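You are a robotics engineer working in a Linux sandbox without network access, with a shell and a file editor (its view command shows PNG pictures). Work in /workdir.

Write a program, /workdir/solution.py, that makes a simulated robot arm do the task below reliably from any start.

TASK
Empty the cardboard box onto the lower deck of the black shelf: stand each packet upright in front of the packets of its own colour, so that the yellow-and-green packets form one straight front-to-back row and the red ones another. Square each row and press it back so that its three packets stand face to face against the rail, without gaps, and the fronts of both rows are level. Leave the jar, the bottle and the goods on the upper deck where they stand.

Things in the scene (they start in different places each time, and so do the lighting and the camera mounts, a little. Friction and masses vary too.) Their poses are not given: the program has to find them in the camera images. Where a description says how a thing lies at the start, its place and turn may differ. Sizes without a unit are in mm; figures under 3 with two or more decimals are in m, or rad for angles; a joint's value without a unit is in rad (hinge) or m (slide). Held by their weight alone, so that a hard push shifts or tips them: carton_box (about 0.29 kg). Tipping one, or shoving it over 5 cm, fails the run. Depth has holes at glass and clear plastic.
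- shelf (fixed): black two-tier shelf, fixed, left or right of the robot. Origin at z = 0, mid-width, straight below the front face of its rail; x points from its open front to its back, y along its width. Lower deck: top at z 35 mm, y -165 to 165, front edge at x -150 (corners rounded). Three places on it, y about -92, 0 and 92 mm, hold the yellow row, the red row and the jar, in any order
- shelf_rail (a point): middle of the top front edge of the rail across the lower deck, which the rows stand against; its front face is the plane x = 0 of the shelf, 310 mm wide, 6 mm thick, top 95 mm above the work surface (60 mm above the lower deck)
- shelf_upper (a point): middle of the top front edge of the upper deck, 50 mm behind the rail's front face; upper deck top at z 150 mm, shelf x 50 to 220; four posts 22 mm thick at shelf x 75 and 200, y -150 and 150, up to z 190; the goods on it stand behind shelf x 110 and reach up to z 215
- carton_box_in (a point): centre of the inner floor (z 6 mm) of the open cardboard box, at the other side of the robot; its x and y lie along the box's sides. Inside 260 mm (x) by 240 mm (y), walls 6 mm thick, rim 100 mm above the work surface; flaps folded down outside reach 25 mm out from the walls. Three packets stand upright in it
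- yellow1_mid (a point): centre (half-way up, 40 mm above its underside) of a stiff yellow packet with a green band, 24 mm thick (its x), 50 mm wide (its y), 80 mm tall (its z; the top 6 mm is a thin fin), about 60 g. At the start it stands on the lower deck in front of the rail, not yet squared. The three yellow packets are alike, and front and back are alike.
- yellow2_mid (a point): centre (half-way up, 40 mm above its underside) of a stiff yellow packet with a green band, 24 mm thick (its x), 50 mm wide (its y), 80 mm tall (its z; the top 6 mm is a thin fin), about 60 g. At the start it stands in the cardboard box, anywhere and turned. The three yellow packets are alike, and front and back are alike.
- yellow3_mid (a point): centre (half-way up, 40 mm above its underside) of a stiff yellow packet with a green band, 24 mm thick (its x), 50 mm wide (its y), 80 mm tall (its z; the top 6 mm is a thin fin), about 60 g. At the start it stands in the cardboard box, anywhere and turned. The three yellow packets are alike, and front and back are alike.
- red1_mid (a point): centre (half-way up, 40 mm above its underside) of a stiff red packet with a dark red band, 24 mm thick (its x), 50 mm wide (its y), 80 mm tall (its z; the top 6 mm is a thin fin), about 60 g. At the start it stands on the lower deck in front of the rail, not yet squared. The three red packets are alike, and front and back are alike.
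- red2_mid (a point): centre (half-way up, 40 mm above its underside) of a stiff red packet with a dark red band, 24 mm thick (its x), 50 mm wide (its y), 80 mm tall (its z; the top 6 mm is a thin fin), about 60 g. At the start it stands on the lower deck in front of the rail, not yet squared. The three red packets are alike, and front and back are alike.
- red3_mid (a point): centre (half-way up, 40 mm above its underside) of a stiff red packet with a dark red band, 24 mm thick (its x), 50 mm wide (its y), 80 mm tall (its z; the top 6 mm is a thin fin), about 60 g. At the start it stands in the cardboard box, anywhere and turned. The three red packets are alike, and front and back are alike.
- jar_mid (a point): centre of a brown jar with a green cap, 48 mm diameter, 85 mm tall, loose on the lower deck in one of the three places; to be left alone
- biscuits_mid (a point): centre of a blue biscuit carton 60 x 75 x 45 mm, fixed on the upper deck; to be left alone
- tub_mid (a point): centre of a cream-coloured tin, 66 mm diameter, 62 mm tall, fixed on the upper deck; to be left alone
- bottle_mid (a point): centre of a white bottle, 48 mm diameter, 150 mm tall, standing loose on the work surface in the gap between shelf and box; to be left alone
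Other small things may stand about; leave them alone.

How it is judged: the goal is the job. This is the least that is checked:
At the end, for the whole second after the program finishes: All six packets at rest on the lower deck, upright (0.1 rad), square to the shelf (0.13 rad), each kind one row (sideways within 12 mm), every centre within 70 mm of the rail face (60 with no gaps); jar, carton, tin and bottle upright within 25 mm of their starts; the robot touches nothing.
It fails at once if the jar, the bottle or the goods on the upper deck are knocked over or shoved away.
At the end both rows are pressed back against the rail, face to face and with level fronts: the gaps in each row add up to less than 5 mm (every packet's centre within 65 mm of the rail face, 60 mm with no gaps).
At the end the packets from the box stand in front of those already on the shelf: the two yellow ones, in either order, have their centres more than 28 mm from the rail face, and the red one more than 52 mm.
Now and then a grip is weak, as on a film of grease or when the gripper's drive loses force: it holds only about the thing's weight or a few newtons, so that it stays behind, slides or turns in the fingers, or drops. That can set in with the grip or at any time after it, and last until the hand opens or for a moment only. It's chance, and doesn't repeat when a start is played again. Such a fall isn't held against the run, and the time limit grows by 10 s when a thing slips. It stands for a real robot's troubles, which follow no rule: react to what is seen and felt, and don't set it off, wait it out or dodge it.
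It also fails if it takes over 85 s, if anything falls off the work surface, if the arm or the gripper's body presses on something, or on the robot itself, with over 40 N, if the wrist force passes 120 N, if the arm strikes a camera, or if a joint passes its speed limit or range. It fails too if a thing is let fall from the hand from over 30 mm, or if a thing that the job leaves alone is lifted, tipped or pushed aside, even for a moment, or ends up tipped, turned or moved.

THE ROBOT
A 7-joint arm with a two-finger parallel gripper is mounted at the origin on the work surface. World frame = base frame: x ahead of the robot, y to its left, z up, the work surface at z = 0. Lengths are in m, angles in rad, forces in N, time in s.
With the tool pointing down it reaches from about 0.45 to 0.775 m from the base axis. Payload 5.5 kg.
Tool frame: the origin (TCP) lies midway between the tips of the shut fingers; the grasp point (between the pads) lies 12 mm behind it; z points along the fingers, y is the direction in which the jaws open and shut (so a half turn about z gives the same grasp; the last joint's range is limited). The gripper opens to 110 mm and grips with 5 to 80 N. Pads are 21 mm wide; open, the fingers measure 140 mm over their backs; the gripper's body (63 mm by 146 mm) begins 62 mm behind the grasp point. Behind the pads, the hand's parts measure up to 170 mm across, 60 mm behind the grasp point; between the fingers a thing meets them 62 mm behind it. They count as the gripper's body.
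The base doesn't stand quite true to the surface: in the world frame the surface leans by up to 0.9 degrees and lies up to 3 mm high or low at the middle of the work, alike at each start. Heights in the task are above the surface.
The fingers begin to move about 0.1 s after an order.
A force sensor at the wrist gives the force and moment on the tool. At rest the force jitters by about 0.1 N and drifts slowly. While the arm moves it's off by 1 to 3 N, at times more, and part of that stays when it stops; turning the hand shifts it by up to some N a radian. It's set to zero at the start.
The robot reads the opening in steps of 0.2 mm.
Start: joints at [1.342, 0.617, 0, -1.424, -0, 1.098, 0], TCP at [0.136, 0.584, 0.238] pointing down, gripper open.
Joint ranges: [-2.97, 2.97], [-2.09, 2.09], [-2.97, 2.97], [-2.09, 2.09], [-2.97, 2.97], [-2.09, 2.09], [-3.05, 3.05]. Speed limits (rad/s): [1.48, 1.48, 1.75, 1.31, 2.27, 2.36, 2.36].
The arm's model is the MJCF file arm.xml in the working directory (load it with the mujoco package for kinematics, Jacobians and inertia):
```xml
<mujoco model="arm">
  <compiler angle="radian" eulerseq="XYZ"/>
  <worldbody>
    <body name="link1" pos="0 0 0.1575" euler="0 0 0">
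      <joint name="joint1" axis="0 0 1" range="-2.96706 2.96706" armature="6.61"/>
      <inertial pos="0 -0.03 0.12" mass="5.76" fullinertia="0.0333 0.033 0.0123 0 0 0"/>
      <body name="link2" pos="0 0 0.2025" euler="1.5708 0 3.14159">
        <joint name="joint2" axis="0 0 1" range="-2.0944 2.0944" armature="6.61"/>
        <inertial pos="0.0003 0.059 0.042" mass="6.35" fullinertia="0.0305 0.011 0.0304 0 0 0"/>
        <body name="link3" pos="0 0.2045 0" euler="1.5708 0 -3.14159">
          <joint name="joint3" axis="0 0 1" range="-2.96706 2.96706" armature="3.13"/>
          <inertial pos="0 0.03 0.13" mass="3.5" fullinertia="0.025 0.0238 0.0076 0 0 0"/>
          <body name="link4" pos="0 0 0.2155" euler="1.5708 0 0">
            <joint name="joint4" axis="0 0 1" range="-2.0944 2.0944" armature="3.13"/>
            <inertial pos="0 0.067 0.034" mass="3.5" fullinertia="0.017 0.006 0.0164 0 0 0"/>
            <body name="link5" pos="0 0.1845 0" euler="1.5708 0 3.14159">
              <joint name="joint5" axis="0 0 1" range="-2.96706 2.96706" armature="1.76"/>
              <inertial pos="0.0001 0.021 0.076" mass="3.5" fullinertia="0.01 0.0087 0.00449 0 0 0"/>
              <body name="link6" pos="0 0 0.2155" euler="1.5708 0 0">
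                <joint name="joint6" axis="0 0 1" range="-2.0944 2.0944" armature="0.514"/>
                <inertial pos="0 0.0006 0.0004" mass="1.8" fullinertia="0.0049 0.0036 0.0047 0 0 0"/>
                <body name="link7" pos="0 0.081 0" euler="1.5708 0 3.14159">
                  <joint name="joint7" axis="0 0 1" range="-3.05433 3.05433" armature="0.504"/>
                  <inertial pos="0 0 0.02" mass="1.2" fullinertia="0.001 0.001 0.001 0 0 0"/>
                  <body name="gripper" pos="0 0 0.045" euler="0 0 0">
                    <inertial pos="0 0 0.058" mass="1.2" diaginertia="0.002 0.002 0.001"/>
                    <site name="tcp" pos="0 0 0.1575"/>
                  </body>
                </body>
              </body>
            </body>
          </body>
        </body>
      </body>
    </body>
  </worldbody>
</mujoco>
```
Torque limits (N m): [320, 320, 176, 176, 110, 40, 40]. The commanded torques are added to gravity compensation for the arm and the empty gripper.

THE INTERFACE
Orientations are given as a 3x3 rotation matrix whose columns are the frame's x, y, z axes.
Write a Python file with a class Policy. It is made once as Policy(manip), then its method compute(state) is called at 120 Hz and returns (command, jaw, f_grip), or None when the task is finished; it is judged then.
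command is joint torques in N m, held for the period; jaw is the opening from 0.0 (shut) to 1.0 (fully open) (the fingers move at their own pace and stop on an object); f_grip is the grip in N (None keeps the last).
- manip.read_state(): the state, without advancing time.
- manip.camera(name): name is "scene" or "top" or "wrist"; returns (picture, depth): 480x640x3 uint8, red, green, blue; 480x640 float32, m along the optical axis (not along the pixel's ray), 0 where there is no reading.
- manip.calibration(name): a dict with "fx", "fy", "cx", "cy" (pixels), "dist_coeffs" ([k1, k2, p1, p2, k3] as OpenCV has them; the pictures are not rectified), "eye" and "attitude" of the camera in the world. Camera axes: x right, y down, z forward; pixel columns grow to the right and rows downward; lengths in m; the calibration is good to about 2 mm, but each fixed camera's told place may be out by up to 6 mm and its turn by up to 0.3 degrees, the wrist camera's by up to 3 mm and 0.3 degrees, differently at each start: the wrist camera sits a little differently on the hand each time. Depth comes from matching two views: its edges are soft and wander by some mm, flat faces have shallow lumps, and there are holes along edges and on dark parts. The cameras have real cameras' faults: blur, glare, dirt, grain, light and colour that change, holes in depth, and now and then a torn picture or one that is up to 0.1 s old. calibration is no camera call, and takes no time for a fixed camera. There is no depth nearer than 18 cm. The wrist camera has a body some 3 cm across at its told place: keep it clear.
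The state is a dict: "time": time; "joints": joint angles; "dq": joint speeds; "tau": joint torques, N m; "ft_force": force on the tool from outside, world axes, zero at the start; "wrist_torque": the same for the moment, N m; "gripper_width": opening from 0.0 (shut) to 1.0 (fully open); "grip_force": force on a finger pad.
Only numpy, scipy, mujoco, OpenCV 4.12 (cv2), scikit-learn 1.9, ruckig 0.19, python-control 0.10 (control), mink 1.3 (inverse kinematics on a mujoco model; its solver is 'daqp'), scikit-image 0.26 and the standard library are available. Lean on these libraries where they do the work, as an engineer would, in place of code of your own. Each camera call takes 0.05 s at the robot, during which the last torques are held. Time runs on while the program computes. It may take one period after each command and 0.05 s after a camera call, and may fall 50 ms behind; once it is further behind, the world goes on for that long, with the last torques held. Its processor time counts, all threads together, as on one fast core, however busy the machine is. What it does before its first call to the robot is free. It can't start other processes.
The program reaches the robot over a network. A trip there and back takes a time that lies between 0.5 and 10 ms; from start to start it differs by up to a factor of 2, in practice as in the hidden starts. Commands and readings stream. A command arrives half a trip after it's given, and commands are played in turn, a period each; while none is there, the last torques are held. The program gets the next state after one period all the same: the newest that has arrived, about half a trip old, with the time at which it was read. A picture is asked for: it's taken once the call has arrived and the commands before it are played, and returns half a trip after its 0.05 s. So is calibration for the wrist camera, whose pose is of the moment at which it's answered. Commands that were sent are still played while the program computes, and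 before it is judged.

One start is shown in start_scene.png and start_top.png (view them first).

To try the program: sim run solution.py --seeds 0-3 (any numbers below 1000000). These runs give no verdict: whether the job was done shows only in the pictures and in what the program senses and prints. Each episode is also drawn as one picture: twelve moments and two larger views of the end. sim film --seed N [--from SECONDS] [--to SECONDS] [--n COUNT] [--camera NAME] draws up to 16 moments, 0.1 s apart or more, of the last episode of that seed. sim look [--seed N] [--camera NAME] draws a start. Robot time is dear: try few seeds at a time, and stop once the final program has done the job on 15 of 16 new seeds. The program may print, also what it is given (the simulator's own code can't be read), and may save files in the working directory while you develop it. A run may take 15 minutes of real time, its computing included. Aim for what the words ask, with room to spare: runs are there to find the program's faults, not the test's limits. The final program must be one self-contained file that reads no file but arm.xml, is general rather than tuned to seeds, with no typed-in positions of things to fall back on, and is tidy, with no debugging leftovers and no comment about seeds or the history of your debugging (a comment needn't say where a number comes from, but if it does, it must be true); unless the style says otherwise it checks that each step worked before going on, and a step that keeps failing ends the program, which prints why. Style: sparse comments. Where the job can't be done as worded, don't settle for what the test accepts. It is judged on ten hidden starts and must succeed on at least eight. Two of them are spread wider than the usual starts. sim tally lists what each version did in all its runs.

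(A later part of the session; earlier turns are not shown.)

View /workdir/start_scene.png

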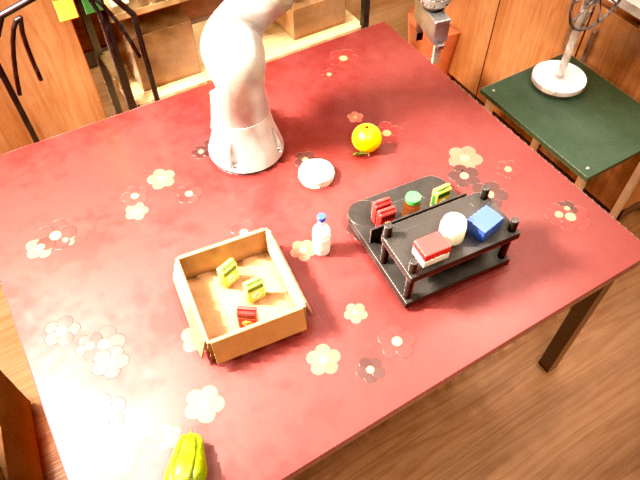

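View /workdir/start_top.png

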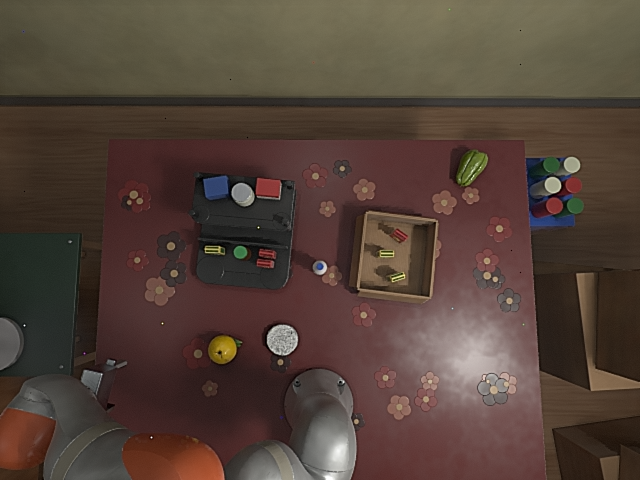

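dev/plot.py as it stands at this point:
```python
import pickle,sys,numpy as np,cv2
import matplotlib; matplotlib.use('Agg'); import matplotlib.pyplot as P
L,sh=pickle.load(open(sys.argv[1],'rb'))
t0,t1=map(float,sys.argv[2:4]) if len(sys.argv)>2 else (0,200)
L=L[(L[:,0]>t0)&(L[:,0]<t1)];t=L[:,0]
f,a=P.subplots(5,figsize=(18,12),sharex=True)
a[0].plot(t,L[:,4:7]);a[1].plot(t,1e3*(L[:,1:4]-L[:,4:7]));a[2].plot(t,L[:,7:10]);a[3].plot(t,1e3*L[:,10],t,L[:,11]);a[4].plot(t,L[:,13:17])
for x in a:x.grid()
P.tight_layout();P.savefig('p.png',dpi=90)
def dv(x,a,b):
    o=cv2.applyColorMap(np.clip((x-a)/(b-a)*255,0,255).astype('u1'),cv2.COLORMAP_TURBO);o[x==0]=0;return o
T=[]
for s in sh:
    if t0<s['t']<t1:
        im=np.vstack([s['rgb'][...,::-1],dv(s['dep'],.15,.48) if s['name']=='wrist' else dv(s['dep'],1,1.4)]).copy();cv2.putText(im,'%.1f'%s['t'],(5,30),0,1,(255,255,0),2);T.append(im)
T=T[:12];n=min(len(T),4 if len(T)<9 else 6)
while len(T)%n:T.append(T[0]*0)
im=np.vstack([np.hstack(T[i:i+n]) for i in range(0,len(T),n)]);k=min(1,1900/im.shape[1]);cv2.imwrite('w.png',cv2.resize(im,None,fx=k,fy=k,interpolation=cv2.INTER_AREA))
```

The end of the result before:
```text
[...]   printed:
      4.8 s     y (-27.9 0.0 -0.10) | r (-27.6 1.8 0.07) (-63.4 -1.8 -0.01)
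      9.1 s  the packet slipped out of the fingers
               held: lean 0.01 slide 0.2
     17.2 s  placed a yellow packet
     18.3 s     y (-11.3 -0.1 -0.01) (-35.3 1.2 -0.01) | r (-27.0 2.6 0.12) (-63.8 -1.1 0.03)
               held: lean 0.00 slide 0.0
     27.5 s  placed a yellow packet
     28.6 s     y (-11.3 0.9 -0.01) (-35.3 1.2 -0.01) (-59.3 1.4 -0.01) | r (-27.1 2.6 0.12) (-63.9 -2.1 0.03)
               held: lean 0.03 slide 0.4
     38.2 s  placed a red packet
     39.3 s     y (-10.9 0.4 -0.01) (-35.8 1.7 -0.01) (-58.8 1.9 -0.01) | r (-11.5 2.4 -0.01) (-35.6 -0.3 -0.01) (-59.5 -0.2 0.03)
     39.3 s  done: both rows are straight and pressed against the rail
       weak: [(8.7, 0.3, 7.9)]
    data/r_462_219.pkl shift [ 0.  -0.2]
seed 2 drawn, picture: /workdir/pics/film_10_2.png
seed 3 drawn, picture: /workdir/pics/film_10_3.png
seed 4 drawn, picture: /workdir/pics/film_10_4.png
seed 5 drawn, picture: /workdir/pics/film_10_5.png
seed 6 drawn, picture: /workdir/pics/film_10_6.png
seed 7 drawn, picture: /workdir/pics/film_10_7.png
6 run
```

```bash
cd /workdir; python dev/plot.py data/r_478_-356.pkl 14 42
```

View /workdir/pics/film_10_5.png

View /workdir/p.png

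View /workdir/w.png

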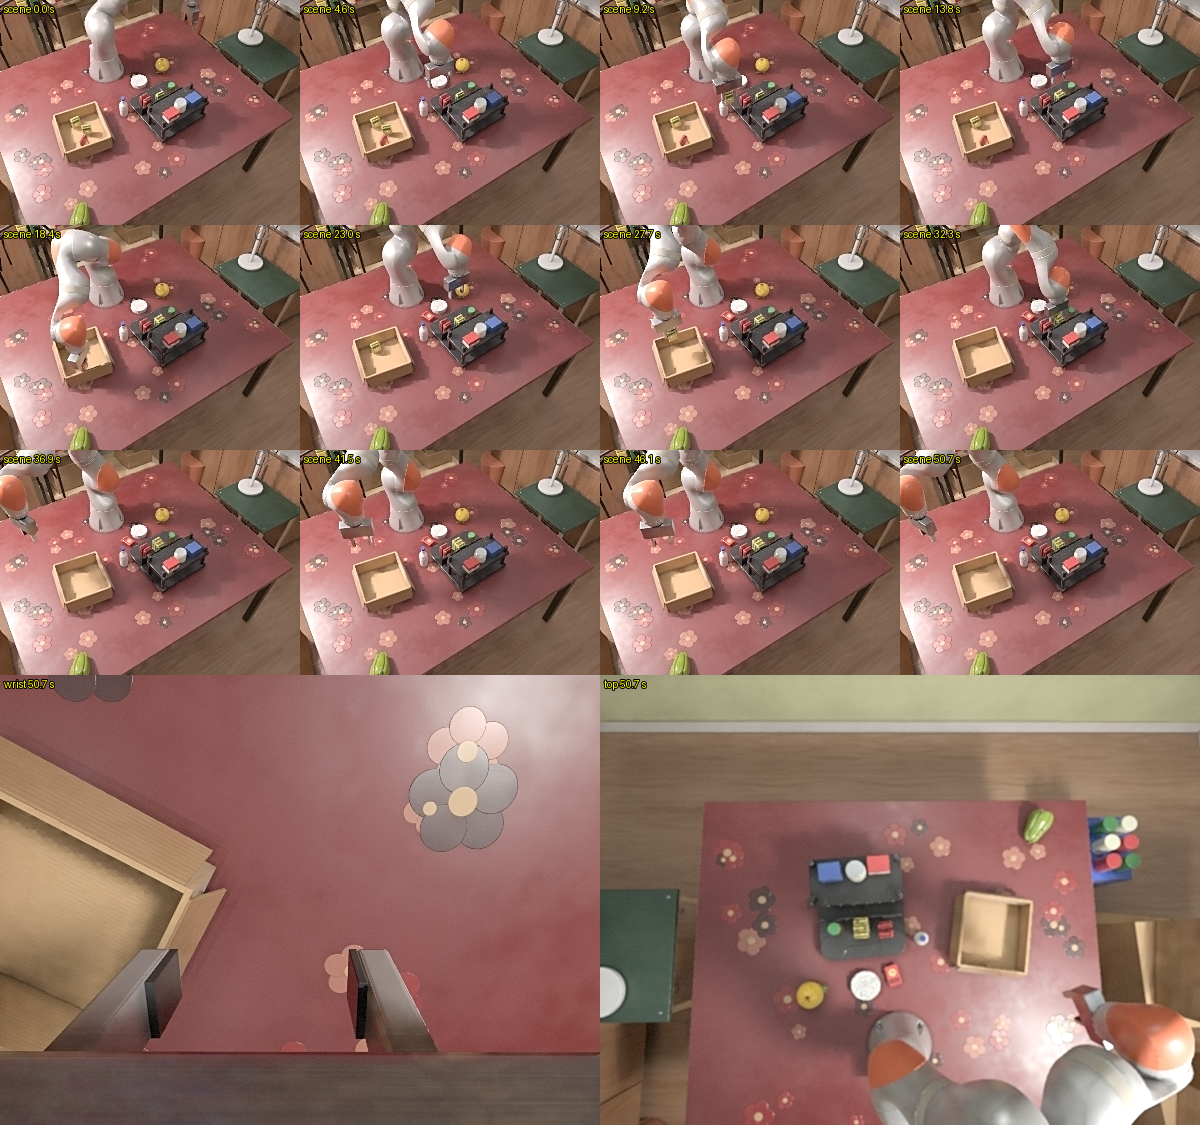

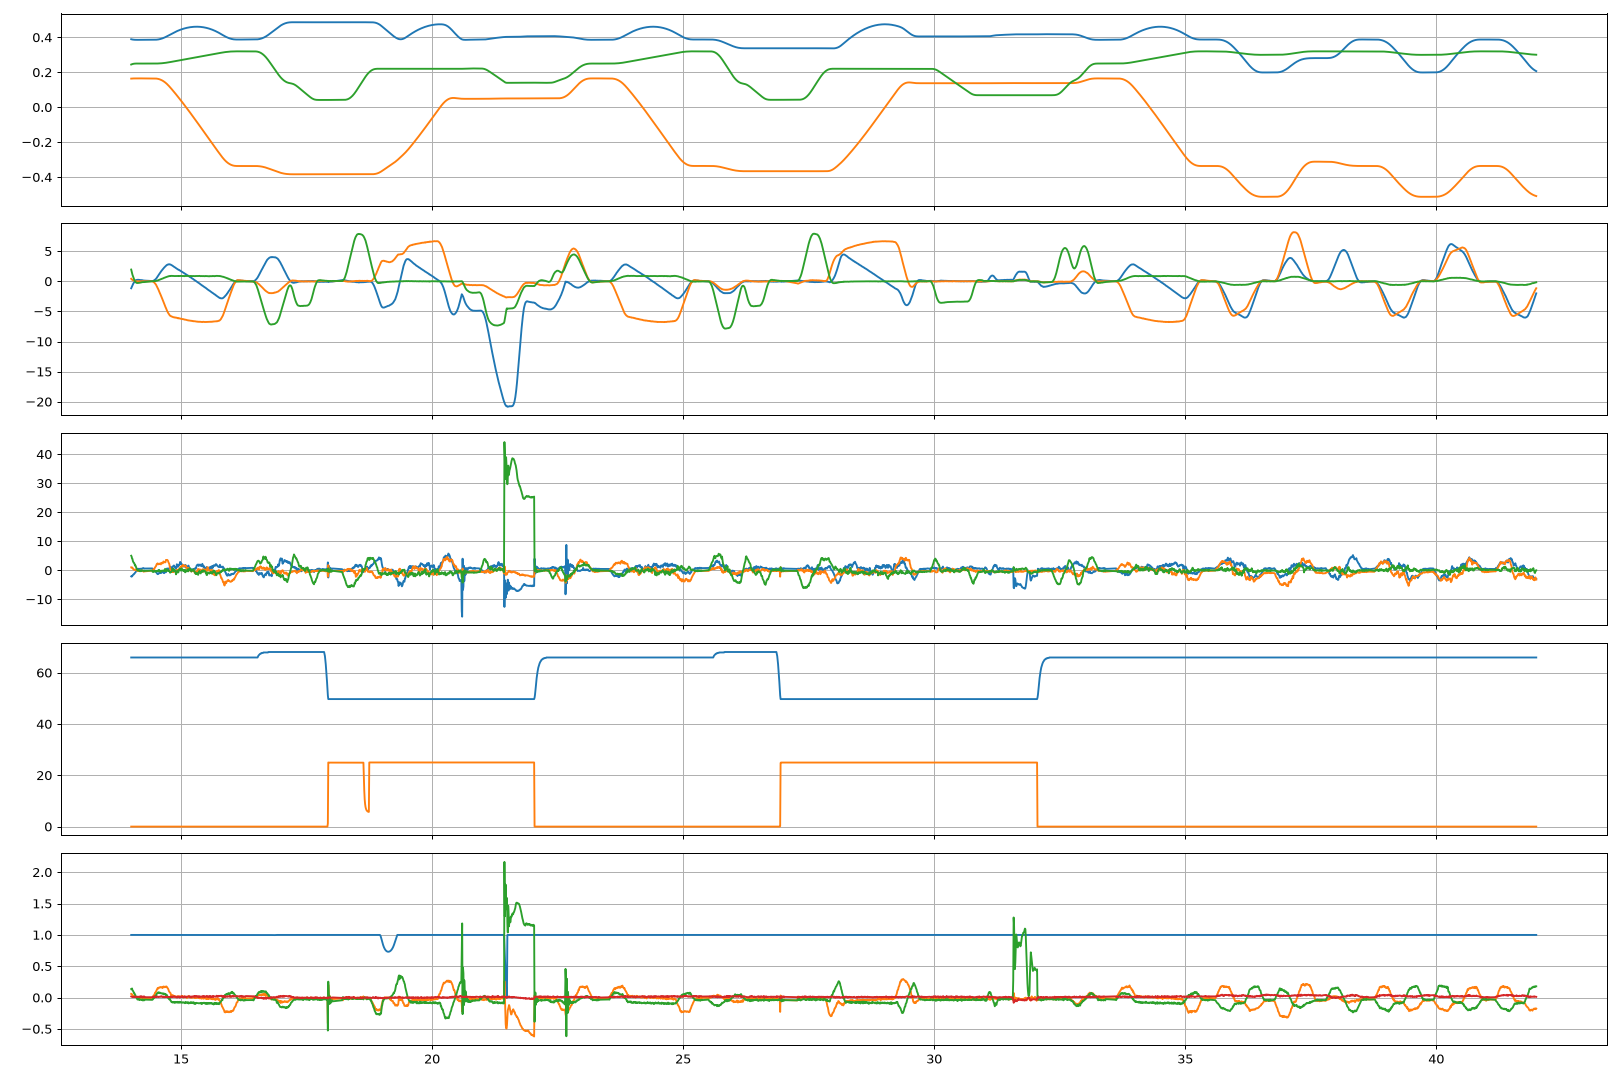

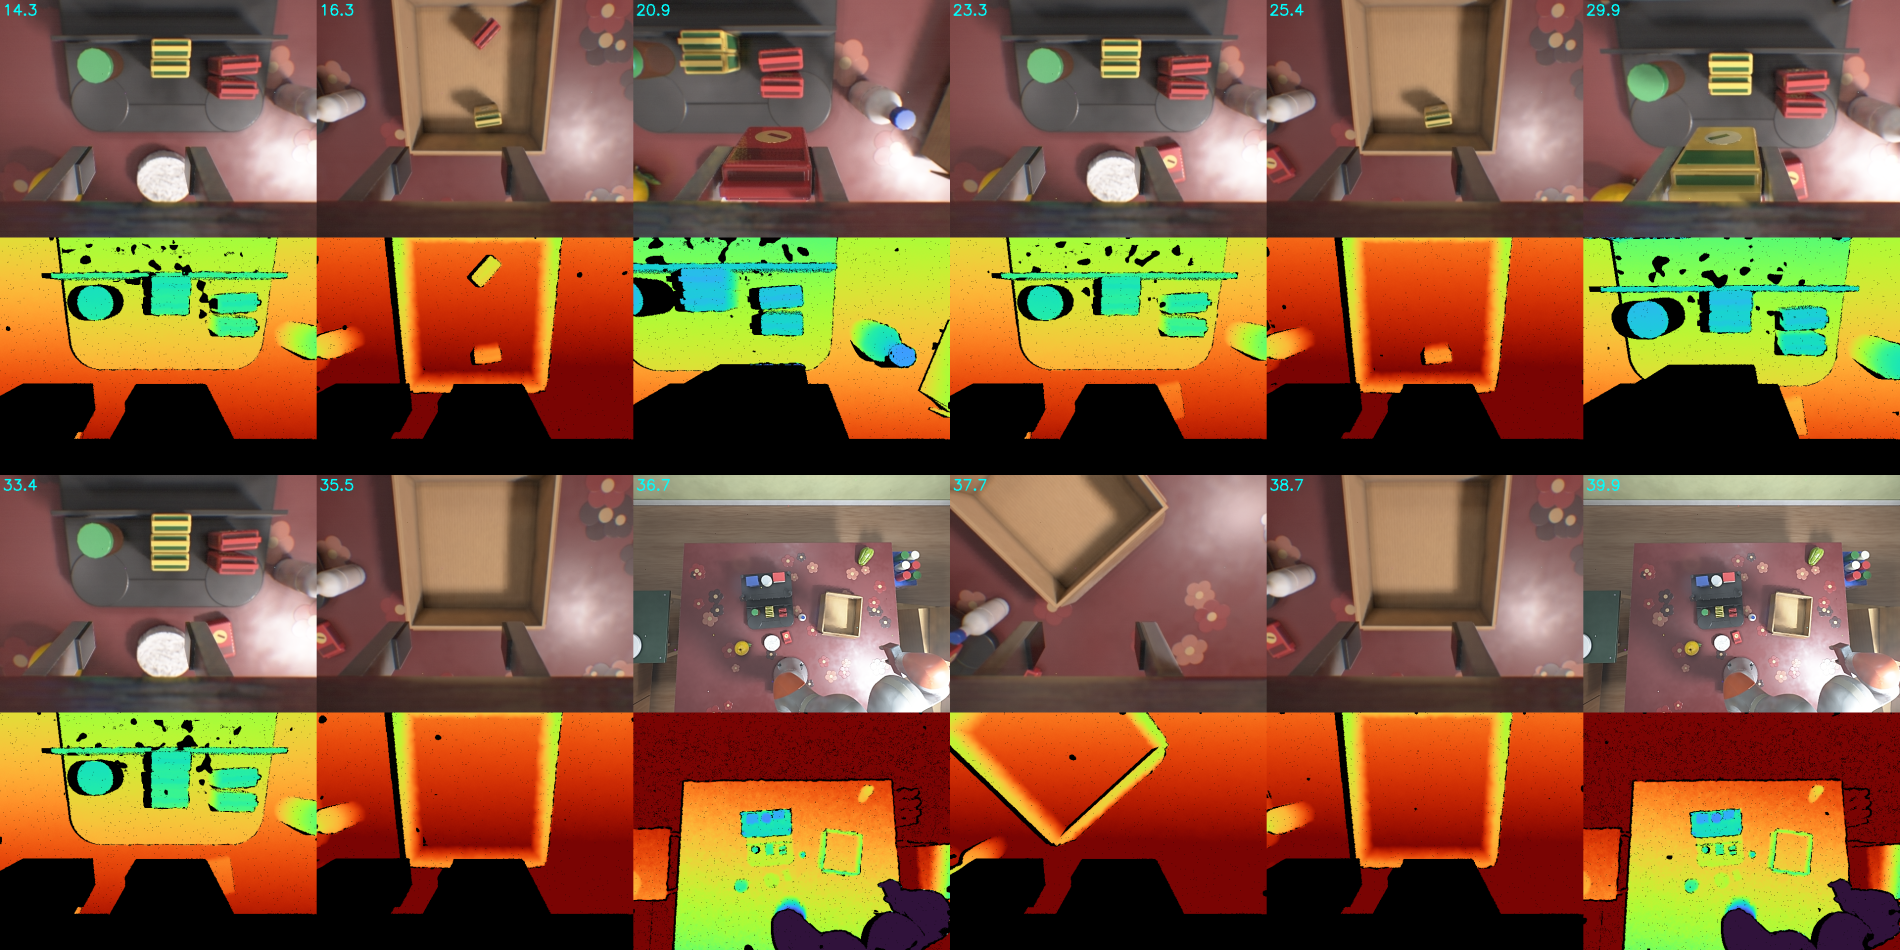

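```bash
cd /workdir; cat > dev/held.py <<'EOF'
import pickle,sys,numpy as np,cv2
def dv(x,a,b):
    o=cv2.applyColorMap(np.clip((x-a)/(b-a)*255,0,255).astype('u1'),cv2.COLORMAP_TURBO);o[x==0]=0;return o
R=[]
for f in sys.argv[1:]:
    L,sh=pickle.load(open(f,'rb'));T=[]
    for s in sh:
        i=np.searchsorted(L[:,0],s['t'])
        if s['name']=='wrist' and L[i,11]>0.5:
            im=np.hstack([s['rgb'][200:450,150:400,::-1],dv(s['dep'],.17,.3)[200:450,150:400]]).copy();cv2.putText(im,'%.1f'%s['t'],(5,20),0,.7,(255,255,0),2);T.append(im)
    R.append(np.hstack((T+[T[0]*0]*3)[:3]))
cv2.imwrite('w.png',np.vstack(R))
EOF
python dev/held.py data/r_478_-356.pkl data/r_556_310.pkl data/r_557_-260.pkl data/r_462_219.pkl; python dev/plot.py data/r_462_219.pkl 7 18; cp w.png w2.png;  python dev/held.py data/r_478_-356.pkl data/r_556_310.pkl data/r_557_-260.pkl data/r_462_219.pkl
```

View /workdir/w.png

View /workdir/p.png

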